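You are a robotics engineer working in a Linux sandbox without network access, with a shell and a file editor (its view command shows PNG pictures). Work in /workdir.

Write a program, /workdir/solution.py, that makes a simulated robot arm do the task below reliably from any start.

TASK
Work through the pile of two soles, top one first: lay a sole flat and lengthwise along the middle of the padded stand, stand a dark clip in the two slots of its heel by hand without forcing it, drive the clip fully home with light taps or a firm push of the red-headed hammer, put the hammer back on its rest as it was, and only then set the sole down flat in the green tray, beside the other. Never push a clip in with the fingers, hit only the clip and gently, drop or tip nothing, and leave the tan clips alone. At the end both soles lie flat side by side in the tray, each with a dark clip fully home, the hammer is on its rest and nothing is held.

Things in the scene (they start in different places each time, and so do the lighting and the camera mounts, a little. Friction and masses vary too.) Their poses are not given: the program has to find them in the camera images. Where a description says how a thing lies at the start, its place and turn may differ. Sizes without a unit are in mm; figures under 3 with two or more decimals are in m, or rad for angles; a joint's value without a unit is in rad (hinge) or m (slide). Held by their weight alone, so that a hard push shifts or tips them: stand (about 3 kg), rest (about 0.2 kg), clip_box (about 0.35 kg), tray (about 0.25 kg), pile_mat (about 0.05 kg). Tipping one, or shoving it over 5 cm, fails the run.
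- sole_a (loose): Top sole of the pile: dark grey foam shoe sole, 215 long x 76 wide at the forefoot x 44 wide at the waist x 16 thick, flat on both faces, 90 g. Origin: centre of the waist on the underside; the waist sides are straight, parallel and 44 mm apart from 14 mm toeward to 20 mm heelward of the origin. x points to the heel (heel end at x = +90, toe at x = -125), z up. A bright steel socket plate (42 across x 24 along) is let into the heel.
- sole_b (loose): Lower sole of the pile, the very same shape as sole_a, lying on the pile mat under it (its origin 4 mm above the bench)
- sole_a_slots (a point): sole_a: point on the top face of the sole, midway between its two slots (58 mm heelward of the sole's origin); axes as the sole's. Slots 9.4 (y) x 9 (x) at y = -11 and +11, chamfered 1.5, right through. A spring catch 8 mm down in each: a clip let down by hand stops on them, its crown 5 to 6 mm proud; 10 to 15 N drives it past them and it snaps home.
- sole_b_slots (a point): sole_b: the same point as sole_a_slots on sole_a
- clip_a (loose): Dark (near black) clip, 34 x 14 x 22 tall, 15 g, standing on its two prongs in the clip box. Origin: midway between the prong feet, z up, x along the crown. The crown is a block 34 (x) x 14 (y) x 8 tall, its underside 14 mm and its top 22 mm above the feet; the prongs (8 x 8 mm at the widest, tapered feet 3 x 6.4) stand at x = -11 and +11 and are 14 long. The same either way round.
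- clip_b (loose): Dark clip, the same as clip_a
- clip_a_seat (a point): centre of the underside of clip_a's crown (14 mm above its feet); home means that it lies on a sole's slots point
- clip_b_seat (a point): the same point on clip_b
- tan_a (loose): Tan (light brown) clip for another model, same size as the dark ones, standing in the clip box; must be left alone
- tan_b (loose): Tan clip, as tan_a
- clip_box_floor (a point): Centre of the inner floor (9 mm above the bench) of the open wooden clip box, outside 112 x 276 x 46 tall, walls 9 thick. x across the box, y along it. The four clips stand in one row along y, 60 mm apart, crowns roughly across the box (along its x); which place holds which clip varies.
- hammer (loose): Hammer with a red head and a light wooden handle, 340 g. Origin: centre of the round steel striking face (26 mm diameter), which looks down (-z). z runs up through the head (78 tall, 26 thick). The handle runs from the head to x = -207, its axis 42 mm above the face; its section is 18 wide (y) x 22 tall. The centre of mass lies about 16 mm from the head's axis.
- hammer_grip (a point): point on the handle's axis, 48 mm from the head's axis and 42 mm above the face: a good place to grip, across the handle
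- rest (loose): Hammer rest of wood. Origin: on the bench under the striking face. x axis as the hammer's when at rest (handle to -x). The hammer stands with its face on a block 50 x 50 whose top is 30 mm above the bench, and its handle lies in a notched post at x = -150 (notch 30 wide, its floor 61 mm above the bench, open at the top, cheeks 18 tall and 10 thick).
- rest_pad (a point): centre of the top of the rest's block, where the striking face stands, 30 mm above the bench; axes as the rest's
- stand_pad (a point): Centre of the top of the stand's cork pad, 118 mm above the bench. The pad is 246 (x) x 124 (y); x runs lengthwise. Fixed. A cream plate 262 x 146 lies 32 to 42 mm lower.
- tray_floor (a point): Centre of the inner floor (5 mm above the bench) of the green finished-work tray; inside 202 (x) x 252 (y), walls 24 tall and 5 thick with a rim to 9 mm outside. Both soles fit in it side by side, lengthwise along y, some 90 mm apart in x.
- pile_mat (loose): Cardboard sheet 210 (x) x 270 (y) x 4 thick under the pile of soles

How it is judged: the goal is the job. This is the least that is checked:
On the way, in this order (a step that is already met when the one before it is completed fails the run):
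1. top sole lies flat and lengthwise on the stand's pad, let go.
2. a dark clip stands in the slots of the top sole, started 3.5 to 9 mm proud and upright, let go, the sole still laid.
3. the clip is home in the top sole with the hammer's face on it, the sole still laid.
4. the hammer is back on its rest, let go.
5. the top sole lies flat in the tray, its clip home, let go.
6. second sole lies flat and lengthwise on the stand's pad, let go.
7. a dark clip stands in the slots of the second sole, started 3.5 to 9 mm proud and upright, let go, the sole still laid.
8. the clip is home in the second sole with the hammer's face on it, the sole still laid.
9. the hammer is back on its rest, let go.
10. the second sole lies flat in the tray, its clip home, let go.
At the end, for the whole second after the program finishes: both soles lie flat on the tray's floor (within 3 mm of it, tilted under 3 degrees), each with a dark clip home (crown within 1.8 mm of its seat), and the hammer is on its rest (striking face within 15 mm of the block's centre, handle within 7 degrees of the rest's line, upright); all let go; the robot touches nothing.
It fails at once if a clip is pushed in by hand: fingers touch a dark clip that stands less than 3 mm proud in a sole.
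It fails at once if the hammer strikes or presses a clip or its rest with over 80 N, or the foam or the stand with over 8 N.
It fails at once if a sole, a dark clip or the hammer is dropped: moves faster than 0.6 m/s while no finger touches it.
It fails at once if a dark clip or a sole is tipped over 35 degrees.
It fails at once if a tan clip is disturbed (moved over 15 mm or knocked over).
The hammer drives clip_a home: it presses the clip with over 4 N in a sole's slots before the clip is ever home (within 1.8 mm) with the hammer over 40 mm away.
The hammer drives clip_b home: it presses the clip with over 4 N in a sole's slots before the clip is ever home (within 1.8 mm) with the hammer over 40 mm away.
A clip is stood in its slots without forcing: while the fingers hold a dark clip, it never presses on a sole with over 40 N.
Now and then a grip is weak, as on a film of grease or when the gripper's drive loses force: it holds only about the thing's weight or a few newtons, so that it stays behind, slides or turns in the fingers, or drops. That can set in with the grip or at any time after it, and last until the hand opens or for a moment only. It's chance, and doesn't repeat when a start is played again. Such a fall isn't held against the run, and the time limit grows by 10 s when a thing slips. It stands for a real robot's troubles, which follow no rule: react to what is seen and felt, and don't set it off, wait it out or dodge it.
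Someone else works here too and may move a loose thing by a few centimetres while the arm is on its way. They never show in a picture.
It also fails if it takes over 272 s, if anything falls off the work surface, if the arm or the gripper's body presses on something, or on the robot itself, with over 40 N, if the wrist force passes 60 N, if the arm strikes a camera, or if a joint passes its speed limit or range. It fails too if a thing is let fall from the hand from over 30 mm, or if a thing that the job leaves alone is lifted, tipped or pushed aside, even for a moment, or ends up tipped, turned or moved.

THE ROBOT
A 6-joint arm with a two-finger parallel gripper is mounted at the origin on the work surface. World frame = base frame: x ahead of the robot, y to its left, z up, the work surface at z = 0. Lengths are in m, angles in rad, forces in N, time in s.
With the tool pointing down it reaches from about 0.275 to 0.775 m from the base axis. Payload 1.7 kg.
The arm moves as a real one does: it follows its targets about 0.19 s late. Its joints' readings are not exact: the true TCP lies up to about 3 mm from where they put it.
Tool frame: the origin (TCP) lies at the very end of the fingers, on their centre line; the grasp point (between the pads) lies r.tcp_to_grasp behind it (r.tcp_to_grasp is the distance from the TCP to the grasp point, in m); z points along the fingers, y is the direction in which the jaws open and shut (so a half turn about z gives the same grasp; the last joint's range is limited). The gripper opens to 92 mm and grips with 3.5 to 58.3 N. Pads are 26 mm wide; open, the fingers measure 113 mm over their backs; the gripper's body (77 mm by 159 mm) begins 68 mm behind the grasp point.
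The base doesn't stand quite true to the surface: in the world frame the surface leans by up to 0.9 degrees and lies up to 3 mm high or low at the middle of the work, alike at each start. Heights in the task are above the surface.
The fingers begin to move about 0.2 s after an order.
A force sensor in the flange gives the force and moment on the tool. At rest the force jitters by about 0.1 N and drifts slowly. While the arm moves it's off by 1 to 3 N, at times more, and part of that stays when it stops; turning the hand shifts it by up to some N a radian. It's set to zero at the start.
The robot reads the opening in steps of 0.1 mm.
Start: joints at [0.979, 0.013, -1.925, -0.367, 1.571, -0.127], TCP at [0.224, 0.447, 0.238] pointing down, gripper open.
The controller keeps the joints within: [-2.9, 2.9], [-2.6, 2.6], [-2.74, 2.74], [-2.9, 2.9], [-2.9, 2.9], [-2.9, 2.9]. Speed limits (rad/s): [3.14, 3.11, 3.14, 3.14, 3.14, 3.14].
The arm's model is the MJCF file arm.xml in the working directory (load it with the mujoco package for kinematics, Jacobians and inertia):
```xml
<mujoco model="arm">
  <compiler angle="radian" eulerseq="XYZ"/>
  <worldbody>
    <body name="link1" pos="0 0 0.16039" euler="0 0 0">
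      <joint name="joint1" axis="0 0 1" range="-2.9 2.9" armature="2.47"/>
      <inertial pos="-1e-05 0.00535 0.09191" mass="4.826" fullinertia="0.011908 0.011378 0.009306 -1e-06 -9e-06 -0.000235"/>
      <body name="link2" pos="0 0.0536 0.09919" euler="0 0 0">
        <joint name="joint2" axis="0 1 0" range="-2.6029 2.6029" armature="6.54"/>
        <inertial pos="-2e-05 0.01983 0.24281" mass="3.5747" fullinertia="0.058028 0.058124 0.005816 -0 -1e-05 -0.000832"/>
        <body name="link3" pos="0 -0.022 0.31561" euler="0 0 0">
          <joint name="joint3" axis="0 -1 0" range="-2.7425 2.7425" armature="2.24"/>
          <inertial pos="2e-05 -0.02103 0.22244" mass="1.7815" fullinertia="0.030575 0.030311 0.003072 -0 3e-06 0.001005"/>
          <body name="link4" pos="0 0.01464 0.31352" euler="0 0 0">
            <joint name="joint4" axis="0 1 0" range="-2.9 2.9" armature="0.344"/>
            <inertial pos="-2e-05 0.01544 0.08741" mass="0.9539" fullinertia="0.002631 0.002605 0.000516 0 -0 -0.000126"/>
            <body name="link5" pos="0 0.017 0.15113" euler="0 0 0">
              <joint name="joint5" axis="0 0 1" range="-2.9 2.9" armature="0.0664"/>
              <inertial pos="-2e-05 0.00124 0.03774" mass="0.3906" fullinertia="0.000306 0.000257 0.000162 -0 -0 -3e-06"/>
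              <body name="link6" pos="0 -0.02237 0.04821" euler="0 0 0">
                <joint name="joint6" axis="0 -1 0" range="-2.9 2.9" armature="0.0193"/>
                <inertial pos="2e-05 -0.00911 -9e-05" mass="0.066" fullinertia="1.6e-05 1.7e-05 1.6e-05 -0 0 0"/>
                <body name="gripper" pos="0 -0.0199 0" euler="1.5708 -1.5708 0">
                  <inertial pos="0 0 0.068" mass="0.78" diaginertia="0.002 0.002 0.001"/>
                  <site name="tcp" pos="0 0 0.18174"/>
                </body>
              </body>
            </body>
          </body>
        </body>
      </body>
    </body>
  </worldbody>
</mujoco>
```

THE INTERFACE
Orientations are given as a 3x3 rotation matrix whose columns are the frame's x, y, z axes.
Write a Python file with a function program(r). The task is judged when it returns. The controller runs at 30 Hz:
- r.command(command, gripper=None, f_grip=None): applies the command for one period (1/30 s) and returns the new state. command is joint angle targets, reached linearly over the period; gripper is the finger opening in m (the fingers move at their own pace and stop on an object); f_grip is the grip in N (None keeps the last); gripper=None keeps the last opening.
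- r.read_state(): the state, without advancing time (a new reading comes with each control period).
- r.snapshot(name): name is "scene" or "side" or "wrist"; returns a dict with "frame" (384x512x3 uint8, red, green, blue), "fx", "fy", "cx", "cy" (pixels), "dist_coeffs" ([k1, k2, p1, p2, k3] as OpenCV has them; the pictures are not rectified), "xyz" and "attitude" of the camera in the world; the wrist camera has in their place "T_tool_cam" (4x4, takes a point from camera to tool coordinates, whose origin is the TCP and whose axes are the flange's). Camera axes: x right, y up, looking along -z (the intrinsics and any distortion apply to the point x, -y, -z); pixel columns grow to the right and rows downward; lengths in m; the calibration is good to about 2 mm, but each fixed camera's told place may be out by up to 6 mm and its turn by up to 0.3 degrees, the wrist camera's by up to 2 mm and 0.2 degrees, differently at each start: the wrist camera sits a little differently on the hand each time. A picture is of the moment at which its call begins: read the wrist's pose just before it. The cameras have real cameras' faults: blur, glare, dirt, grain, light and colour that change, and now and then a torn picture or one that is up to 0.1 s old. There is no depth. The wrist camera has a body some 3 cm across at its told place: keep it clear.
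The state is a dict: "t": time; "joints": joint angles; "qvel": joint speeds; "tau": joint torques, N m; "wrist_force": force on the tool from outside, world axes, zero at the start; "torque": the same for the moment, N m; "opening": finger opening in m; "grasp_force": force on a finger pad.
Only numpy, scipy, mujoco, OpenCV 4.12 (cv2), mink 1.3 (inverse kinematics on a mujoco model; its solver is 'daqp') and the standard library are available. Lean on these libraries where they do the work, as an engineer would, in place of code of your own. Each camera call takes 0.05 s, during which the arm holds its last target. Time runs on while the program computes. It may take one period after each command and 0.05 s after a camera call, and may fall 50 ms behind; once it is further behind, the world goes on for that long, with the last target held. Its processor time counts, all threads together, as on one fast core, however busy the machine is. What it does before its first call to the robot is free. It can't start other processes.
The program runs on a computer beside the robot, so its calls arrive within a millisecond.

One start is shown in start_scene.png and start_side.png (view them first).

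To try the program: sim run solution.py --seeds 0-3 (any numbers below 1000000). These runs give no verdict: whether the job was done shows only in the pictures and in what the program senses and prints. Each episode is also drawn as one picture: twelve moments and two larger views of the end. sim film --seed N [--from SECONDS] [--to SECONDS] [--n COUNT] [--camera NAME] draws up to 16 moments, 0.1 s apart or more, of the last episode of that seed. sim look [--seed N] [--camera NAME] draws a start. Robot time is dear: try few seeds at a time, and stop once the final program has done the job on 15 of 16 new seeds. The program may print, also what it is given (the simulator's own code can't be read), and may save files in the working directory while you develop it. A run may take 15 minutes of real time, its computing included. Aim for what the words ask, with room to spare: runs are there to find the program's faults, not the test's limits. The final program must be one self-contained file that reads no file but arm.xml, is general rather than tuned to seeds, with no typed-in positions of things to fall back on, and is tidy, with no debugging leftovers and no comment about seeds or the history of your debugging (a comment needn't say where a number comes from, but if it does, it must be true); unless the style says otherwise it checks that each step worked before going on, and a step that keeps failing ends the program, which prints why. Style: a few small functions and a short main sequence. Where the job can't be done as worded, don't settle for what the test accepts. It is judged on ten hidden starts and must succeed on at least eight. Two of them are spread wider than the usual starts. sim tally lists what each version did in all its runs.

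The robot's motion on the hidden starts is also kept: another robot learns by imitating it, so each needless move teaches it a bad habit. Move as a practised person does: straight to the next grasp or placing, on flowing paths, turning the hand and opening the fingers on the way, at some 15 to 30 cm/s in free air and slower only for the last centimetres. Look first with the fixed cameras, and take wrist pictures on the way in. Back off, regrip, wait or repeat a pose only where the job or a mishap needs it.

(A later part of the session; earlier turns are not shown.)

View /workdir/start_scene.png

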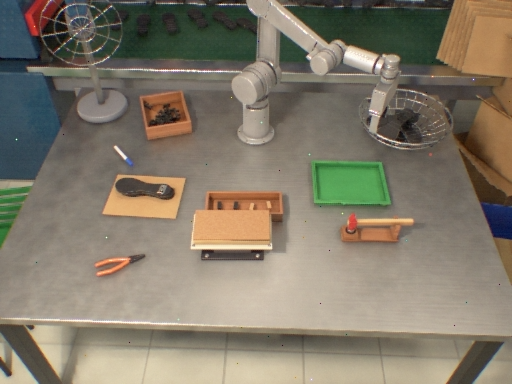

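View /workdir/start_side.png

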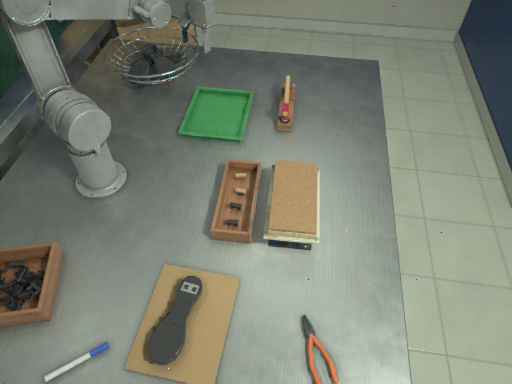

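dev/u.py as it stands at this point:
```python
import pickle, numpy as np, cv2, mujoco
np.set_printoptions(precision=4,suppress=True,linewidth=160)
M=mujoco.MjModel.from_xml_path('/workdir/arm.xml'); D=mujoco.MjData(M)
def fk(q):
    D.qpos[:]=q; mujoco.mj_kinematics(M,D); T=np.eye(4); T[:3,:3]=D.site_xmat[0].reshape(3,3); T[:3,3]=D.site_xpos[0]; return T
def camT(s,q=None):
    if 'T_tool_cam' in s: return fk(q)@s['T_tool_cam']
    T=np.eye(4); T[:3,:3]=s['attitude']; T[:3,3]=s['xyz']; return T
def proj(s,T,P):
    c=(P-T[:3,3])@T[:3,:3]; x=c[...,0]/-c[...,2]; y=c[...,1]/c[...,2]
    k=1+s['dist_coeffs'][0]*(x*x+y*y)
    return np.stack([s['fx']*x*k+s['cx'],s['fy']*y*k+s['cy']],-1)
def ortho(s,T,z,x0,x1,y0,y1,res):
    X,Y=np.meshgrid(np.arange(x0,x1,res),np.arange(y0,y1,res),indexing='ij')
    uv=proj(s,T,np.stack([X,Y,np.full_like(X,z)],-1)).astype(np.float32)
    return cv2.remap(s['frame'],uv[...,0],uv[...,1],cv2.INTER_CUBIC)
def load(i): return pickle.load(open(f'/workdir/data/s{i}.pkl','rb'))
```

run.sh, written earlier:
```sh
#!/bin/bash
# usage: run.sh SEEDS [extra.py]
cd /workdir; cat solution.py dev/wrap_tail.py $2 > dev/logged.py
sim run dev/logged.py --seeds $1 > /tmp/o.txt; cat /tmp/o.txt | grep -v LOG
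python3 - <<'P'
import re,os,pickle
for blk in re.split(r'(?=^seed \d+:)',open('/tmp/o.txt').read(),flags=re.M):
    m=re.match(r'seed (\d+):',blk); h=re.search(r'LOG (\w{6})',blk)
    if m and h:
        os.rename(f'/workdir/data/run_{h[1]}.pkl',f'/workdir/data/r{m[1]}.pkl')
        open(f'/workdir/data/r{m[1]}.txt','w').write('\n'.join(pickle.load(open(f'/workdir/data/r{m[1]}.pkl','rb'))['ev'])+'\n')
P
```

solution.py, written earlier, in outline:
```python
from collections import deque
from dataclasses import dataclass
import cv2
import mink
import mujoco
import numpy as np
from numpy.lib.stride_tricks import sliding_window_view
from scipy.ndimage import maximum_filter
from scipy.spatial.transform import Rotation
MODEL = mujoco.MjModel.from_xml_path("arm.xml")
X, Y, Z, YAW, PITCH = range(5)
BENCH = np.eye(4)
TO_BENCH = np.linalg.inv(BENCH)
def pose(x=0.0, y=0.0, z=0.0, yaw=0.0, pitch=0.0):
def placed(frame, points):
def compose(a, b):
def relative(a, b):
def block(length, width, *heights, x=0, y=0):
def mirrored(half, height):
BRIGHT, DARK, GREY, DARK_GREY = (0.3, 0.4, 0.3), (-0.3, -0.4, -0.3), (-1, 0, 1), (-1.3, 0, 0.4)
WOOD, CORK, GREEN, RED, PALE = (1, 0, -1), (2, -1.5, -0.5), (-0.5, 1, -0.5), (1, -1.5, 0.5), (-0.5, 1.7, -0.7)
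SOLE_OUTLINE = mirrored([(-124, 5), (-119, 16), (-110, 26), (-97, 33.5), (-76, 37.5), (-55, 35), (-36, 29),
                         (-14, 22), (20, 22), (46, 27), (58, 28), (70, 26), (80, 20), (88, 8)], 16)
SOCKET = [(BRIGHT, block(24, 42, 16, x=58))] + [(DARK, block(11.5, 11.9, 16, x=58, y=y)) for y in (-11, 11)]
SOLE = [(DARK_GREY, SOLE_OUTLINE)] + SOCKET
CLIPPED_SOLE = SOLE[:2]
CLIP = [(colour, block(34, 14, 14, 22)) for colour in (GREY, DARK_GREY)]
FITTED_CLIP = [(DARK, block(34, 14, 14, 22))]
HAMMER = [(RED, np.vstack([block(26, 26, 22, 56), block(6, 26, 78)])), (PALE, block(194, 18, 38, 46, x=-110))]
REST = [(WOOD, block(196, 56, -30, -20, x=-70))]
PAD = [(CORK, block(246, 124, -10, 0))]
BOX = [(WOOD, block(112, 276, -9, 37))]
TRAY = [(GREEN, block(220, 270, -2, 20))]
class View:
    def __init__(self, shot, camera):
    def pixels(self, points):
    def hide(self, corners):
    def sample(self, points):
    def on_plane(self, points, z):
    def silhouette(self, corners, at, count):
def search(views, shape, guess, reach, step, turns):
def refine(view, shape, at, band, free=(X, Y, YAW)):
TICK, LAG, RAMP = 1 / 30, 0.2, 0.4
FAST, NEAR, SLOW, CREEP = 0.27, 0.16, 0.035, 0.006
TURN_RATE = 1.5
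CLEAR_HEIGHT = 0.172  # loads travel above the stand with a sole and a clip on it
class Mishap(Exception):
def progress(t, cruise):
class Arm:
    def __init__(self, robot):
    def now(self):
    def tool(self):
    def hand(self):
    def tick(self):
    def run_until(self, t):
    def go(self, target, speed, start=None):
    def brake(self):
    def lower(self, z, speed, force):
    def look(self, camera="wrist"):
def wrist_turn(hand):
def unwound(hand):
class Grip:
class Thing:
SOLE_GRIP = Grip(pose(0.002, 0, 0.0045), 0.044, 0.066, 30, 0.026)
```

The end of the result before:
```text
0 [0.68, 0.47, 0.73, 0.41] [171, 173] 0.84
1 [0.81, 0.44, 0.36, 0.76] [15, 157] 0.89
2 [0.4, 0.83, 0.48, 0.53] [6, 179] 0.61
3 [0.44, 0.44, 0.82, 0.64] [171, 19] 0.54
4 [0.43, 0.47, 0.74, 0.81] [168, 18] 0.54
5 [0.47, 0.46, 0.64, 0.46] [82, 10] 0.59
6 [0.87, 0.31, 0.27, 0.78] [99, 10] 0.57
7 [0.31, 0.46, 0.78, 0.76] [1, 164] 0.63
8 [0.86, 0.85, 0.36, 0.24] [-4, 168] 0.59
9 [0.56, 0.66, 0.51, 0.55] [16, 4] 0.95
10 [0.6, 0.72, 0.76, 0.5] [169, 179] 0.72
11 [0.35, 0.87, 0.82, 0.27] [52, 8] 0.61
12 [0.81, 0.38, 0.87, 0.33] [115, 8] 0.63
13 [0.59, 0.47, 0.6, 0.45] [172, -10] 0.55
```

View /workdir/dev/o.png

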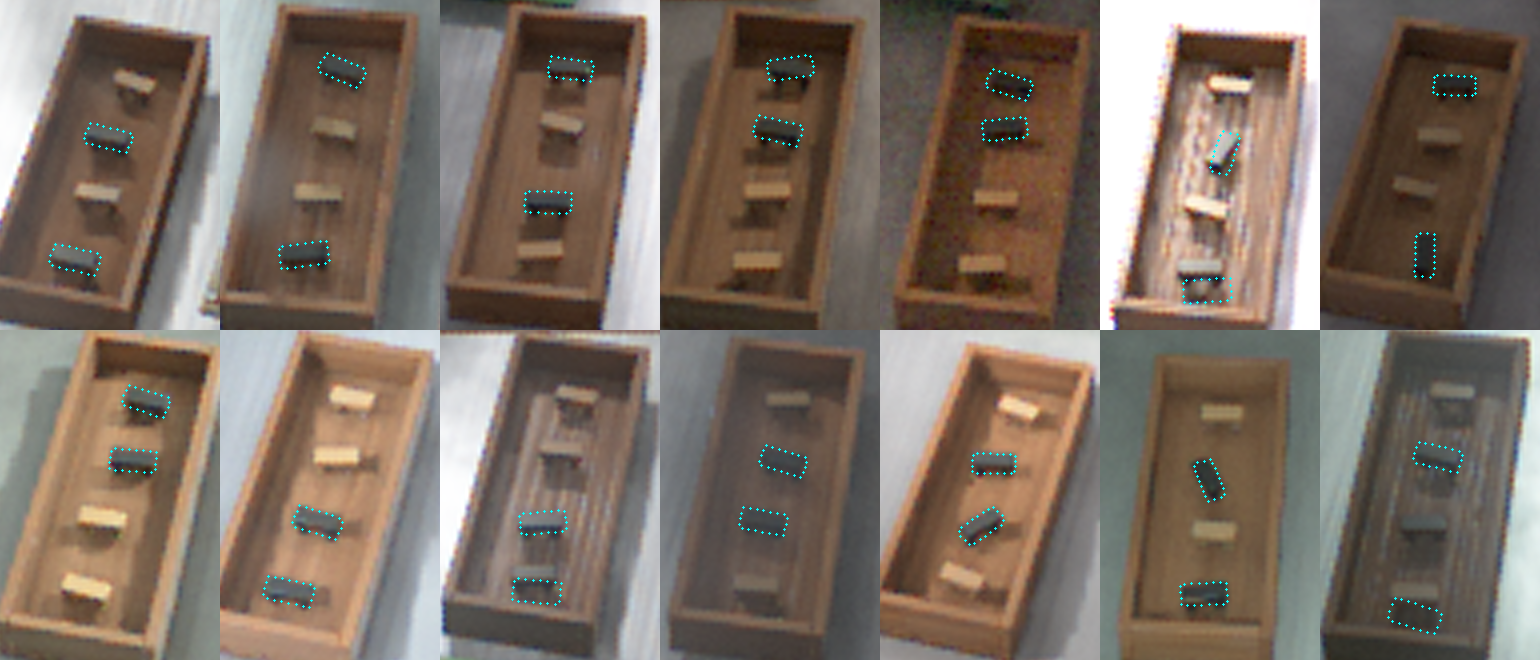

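```bash
cd /workdir && time dev/run.sh 1; cat data/r1.txt
```

```text
seed 1: ran (21.68 s, 0.18 s of it while the program computed)
  peaks (forces smoothed over 0.04 s; joint_speed as a share of its limit): {'wrist_N': 4.92, 'joint_speed': 0.62}
  printed:
    Stopped: the hammer slipped out of the fingers
seed 1 drawn, picture: /workdir/pics/film_17_1.png
1 run
  0.05 > pick top sole(344.3 317.3 20.0 y73.1 p0.0)
  0.58    #2 sight top sole (323.7 328.5 20.0 y62.5 p0.0) s0.67 f0.97 ok  hand (253.2 418.9 226.5 y65.9 p0.0)
  0.73    #3 sight top sole (324.0 328.2 20.0 y62.6 p0.0) s0.67 f0.96 ok  hand (276.3 393.7 212.3 y67.7 p0.0)
  0.88    #4 sight top sole (323.7 328.0 20.0 y62.3 p0.0) s0.73 f0.97 ok  hand (301.6 367.7 200.0 y69.7 p0.0)
  1.03    #5 sight top sole (324.0 327.5 20.0 y62.4 p0.0) s0.74 f0.97 ok  hand (323.9 343.4 185.2 y70.3 p0.0)
  1.18    #6 sight top sole (323.7 327.7 20.0 y62.3 p0.0) s0.73 f0.96 ok  hand (331.2 331.6 166.0 y67.6 p0.0)
  1.33    #7 sight top sole (323.6 327.9 20.0 y62.2 p0.0) s0.74 f0.98 ok  hand (329.0 329.8 143.3 y64.0 p0.0)
  2.75 lower to 24.5 -> False at (324.1 329.3 24.5 y62.2 p0.0) F -0.8
  3.08    #8 held (-1.7 0.8 -4.5 y0.6 p0.0) f0.97
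  3.08 > carry pad(630.9 -86.1 118.0 y94.1 p0.0)
  5.50    #9 held (-1.7 0.3 -4.5 y0.2 p0.0) f0.95
  5.50    #9 sight pad (629.6 -83.6 118.0 y94.3 p0.0) s0.19 f0.30 NO  hand (567.0 18.1 177.8 y87.4 p0.0)
  5.65    #10 held (-1.6 0.1 -4.5 y0.2 p0.0) f0.95
  5.65    #10 sight pad (629.7 -84.3 118.0 y94.3 p0.0) s0.18 f0.31 NO  hand (590.3 -11.7 177.7 y89.7 p0.0)
  7.17 lower to 117.5 -> True at (629.8 -67.0 122.3 y93.5 p0.0) F 5.4
  7.17 > release 
  7.43 > pick clip(456.8 -132.4 9.0 y15.0 p0.0)
  8.37    #11 sight clip (476.0 -84.8 9.0 y20.6 p0.0) s0.33 f0.30 NO  hand (583.6 -84.9 172.5 y72.4 p0.0)
  8.52    #12 sight clip (478.3 -83.3 9.0 y6.3 p0.0) s0.28 f0.30 NO  hand (557.2 -94.7 172.8 y60.7 p0.0)
  8.67    #13 sight clip (474.4 -86.7 9.0 y9.3 p0.0) s0.45 f0.33 NO  hand (529.8 -105.2 172.7 y48.2 p0.0)
  8.82    #14 sight clip (453.9 -127.0 9.0 y13.4 p0.0) s0.67 f0.79 ok  hand (501.5 -115.9 172.8 y35.4 p0.0)
  8.97    #15 sight clip (455.1 -126.2 9.0 y11.6 p0.0) s0.86 f0.84 ok  hand (476.3 -125.6 171.1 y24.0 p0.0)
  9.12    #16 sight clip (455.3 -126.0 9.0 y11.5 p0.0) s0.87 f0.83 ok  hand (462.3 -131.3 160.9 y17.5 p0.0)
  9.27    #17 sight clip (454.9 -126.1 9.0 y10.9 p0.0) s0.87 f0.84 ok  hand (459.3 -133.1 142.3 y15.6 p0.0)
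 10.85 lower to 19.5 -> False at (453.8 -125.6 19.0 y10.9 p0.0) F 0.4
 11.18 > carry top sole(629.8 -68.6 117.8 y93.7 p0.0)
 12.52    #18 sight top sole (630.0 -65.6 117.8 y93.7 p0.0) s0.81 f0.83 ok  hand (534.1 -73.8 185.1 y7.6 p0.0)
 12.67    #19 sight top sole (629.8 -66.2 117.8 y93.7 p0.0) s0.89 f0.86 ok  hand (565.4 -52.8 184.9 y6.3 p0.0)
 15.38 lower to 133.8 -> True at (626.4 -8.4 135.4 y3.7 p0.0) F 3.3
 15.38 > release 
 15.65 > pick hammer(570.7 129.0 30.0 y276.9 p0.0)
 16.58    #20 sight hammer (593.1 110.5 30.0 y274.7 p0.0) s0.15 f0.09 NO  hand (607.1 49.7 172.8 y-24.5 p0.0)
 16.73    #21 sight hammer (590.4 110.8 30.0 y275.5 p0.0) s0.21 f0.13 NO  hand (598.8 74.6 173.1 y-36.3 p0.0)
 16.88    #22 sight hammer (588.5 113.7 30.0 y279.5 p0.0) s0.21 f0.26 NO  hand (590.1 100.3 173.1 y-48.8 p0.0)
 17.03    #23 sight hammer (566.4 138.9 30.0 y284.1 p0.0) s0.34 f0.23 NO  hand (581.2 126.8 173.1 y-61.6 p0.0)
 17.18    #24 sight hammer (568.3 139.7 30.0 y276.6 p0.0) s0.51 f0.52 ok  hand (573.1 151.5 171.8 y-73.2 p0.0)
 17.33    #25 sight hammer (568.3 138.6 30.0 y275.6 p0.0) s0.56 f0.66 ok  hand (569.1 166.7 165.7 y-80.2 p0.0)
 18.92 lower to 60.5 -> False at (564.1 180.5 60.7 y-84.4 p0.0) F 0.5
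 19.28 > carry top sole(629.8 -66.2 117.8 y93.7 p0.0)
 19.78 MISHAP the hammer slipped out of the fingers

real	1m9.516s
user	0m0.399s
sys	0m0.057s
```

```bash
cd /workdir && sim film --seed 1 --from 18.6 --to 20.4 --n 12 --camera scene; cat > dev/shots.py <<'E'
import os,sys,pickle; os.chdir('/workdir'); sys.path[:0]=['dev','.']
from u import fk,camT; from solution import *
def view_of(L,k):
    n,st,sh,shift=L['shots'][k]
    return View(sh,TO_BENCH@(fk(st['joints'])@shift@sh['T_tool_cam'] if n=='wrist' else camT(sh)))
if __name__=='__main__':
    L=pickle.load(open(f'data/r{sys.argv[1]}.pkl','rb')); ims=[]
    for k in map(int,sys.argv[2].split(',')):
        v=view_of(L,k); im=L['shots'][k][2]['frame'].copy()
        if im.mean()<80: im=(255*(im/255.)**.65).astype(np.uint8)
        for kk,shape,at,f in L['fits']:
            if kk==k:
                for c,cor in shape:
                    for u in v.pixels(placed(at,v.silhouette(cor,at,50)[0])):
                        if abs(u).max()<2000: cv2.circle(im,tuple(int(round(x)) for x in u),0,(255,0,255),2)
        cv2.putText(im,'#%d t=%.1f'%(k,L['shots'][k][1]['t']),(4,16),0,.55,(255,255,0),2); ims.append(im)
    n=3 if len(ims) in(3,5,6,9) else min(4,len(ims)); ims+=[ims[0]*0]*(-len(ims)%n)
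    cv2.imwrite('dev/o.png',np.vstack([np.hstack(ims[i:i+n]) for i in range(0,len(ims),n)])[...,::-1])
E
cat > dev/ticks.py <<'E'
import os,sys,pickle; os.chdir('/workdir'); sys.path[:0]=['dev','.']
from u import *; from solution import TO_BENCH
L=pickle.load(open(f'data/r{sys.argv[1]}.pkl','rb')); a,b=map(float,sys.argv[2:4]); n=int(sys.argv[4]) if len(sys.argv)>4 else 1
for st,q,g,f in L['ticks'][::n]:
    if a<=st['t']<=b: print('%.2f'%st['t'],((TO_BENCH@fk(st['joints']))[:3,3]*1e3).round(1),'cz %.1f'%((TO_BENCH@fk(q))[2,3]*1e3),'op %.1f gf %.1f'%(st['opening']*1e3,st['grasp_force']),'F',st['wrist_force'].round(1),'M',st['torque'].round(2))
E
python3 dev/ticks.py 1 18.9 19.85; python3 dev/ticks.py 1 14.9 15.6 2; python3 dev/shots.py 1 8,9,10,17,19,25
```

View /workdir/dev/o.png

```text
picture: /workdir/pics/part_0_1.png
18.92 [564.1 180.5  60.7] cz 60.5 op 50.0 gf 0.0 F [-7.8  5.8  0.3] M [ 0.    0.05 -0.15]
18.95 [564.2 180.5  60.7] cz 60.5 op 50.0 gf 0.0 F [-7.5  5.9  0. ] M [-0.    0.05 -0.15]
18.98 [564.2 180.5  60.7] cz 60.5 op 50.0 gf 0.0 F [-7.8  5.8  0.2] M [ 0.    0.05 -0.15]
19.02 [564.2 180.5  60.7] cz 60.5 op 50.0 gf 0.0 F [-7.7  5.7  0.2] M [ 0.01  0.05 -0.14]
19.05 [564.3 180.5  60.7] cz 60.5 op 50.0 gf 0.0 F [-7.6  6.1  0.2] M [-0.01  0.05 -0.15]
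19.08 [564.3 180.5  60.8] cz 60.5 op 50.0 gf 0.0 F [-7.8  5.7  0.4] M [-0.    0.05 -0.14]
19.12 [564.3 180.5  60.8] cz 60.5 op 50.0 gf 0.0 F [-8.   5.8  0.1] M [ 0.01  0.05 -0.15]
19.15 [564.3 180.5  60.8] cz 60.5 op 46.9 gf 0.0 F [-7.8  5.6  0.1] M [-0.    0.05 -0.14]
19.18 [564.3 180.5  60.8] cz 60.5 op 40.9 gf 0.0 F [-8.   5.5  0.4] M [ 0.    0.05 -0.15]
19.22 [564.3 180.5  60.8] cz 60.5 op 33.5 gf 0.0 F [-7.7  5.4  0.2] M [-0.    0.05 -0.14]
19.25 [564.3 180.5  60.8] cz 60.5 op 25.3 gf 0.0 F [-7.8  5.4  0.8] M [-0.    0.05 -0.15]
19.28 [564.4 180.5  60.8] cz 60.5 op 17.8 gf 58.4 F [-4.8  6.6 -2. ] M [ 0.09 -0.49 -0.09]
19.32 [564.3 180.5  60.8] cz 60.6 op 17.8 gf 58.0 F [-8.2  6.   1.6] M [ 0.03  0.28 -0.18]
19.35 [564.3 180.5  60.8] cz 61.0 op 17.8 gf 58.0 F [-8.5  6.1  1.5] M [-0.01  0.27 -0.17]
19.38 [564.3 180.5  60.8] cz 62.0 op 17.8 gf 58.0 F [-8.6  5.9  1.7] M [ 0.    0.26 -0.18]
19.42 [564.3 180.5  60.8] cz 63.8 op 17.8 gf 58.0 F [-8.4  5.9  1.4] M [ 0.01  0.27 -0.18]
19.45 [564.3 180.5  60.8] cz 66.7 op 17.8 gf 58.0 F [-8.4  5.5  1.7] M [ 0.01  0.27 -0.17]
19.48 [564.4 180.5  60.8] cz 70.6 op 17.8 gf 58.0 F [-6.8  5.5  0.3] M [-0.01 -0.06 -0.17]
19.52 [564.3 180.5  60.8] cz 75.7 op 17.9 gf 21.2 F [-6.1  6.1  1.3] M [ 0.07 -0.25 -0.11]
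19.55 [563.8 180.4  60.8] cz 81.8 op 17.9 gf 15.4 F [-6.5  6.4 -1.5] M [ 0.05 -0.14 -0.12]
19.58 [562.8 180.2  61.3] cz 89.0 op 17.9 gf 14.3 F [-6.9  6.  -2. ] M [ 0.03 -0.15 -0.12]
19.62 [561.8 179.9  62.8] cz 97.0 op 17.9 gf 14.0 F [-7.6  6.5 -2.3] M [ 0.03 -0.12 -0.12]
19.65 [561.1 179.8  65.8] cz 105.6 op 17.9 gf 14.0 F [-7.9  6.3 -2.2] M [ 0.03 -0.12 -0.13]
19.68 [560.6 179.6  70.2] cz 114.5 op 17.9 gf 14.0 F [-8.9  5.6 -2.6] M [ 0.03 -0.11 -0.13]
19.72 [560.5 179.6  75.7] cz 123.5 op 17.8 gf 14.0 F [-8.7  6.5 -2.3] M [ 0.03  0.04 -0.15]
19.75 [560.5 179.5  82.3] cz 132.5 op 16.1 gf 0.0 F [-8.3  5.2 -1.5] M [ 0.01  0.06 -0.15]
19.78 [560.8 179.6  90. ] cz 141.5 op 7.9 gf 0.0 F [-7.1  4.7 -0.3] M [ 0.01  0.04 -0.16]
19.82 [561.3 179.6  98.3] cz 150.4 op 3.9 gf 0.0 F [-7.   5.9 -0.7] M [ 0.02  0.04 -0.15]
19.85 [561.8 179.7 107.1] cz 159.1 op 1.9 gf 0.0 F [-7.6  6.1 -1.2] M [ 0.03  0.04 -0.15]
14.95 [626.1  -8.4 137.4] cz 136.3 op 13.8 gf 20.0 F [-5.3 -0.5  0.4] M [-0.11  0.01 -0.03]
15.02 [626.1  -8.4 137. ] cz 135.9 op 13.8 gf 20.0 F [-5.1 -1.5  0.4] M [-0.12  0.02 -0.04]
15.08 [626.1  -8.4 136.6] cz 135.5 op 13.8 gf 20.0 F [-5.1 -1.2  0.4] M [-0.12  0.01 -0.04]
15.15 [626.1  -8.4 136.2] cz 135.1 op 13.8 gf 20.0 F [-5.9 -1.2  0.9] M [-0.06  0.1  -0.05]
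15.22 [626.1  -8.4 135.9] cz 134.7 op 13.8 gf 20.0 F [-5.8 -0.6  0.7] M [-0.04  0.11 -0.03]
15.28 [626.1  -8.4 135.5] cz 134.4 op 13.8 gf 20.0 F [-6.4 -0.6  1.8] M [-0.03  0.23 -0.03]
15.35 [626.4  -8.4 135.5] cz 134.1 op 13.8 gf 20.0 F [-6.3 -0.4  3.2] M [ 0.02  0.28 -0.04]
15.42 [626.5  -8.4 135.4] cz 135.4 op 13.8 gf 20.0 F [-6.7 -0.5  4.4] M [ 0.01  0.36 -0.03]
15.48 [626.6  -8.5 135.3] cz 135.4 op 13.8 gf 20.0 F [-6.5 -0.8  3.9] M [-0.03  0.31 -0.03]
15.55 [626.6  -8.5 135.3] cz 135.4 op 13.8 gf 20.0 F [-6.6 -0.5  4.2] M [ 0.03  0.28 -0.03]
```

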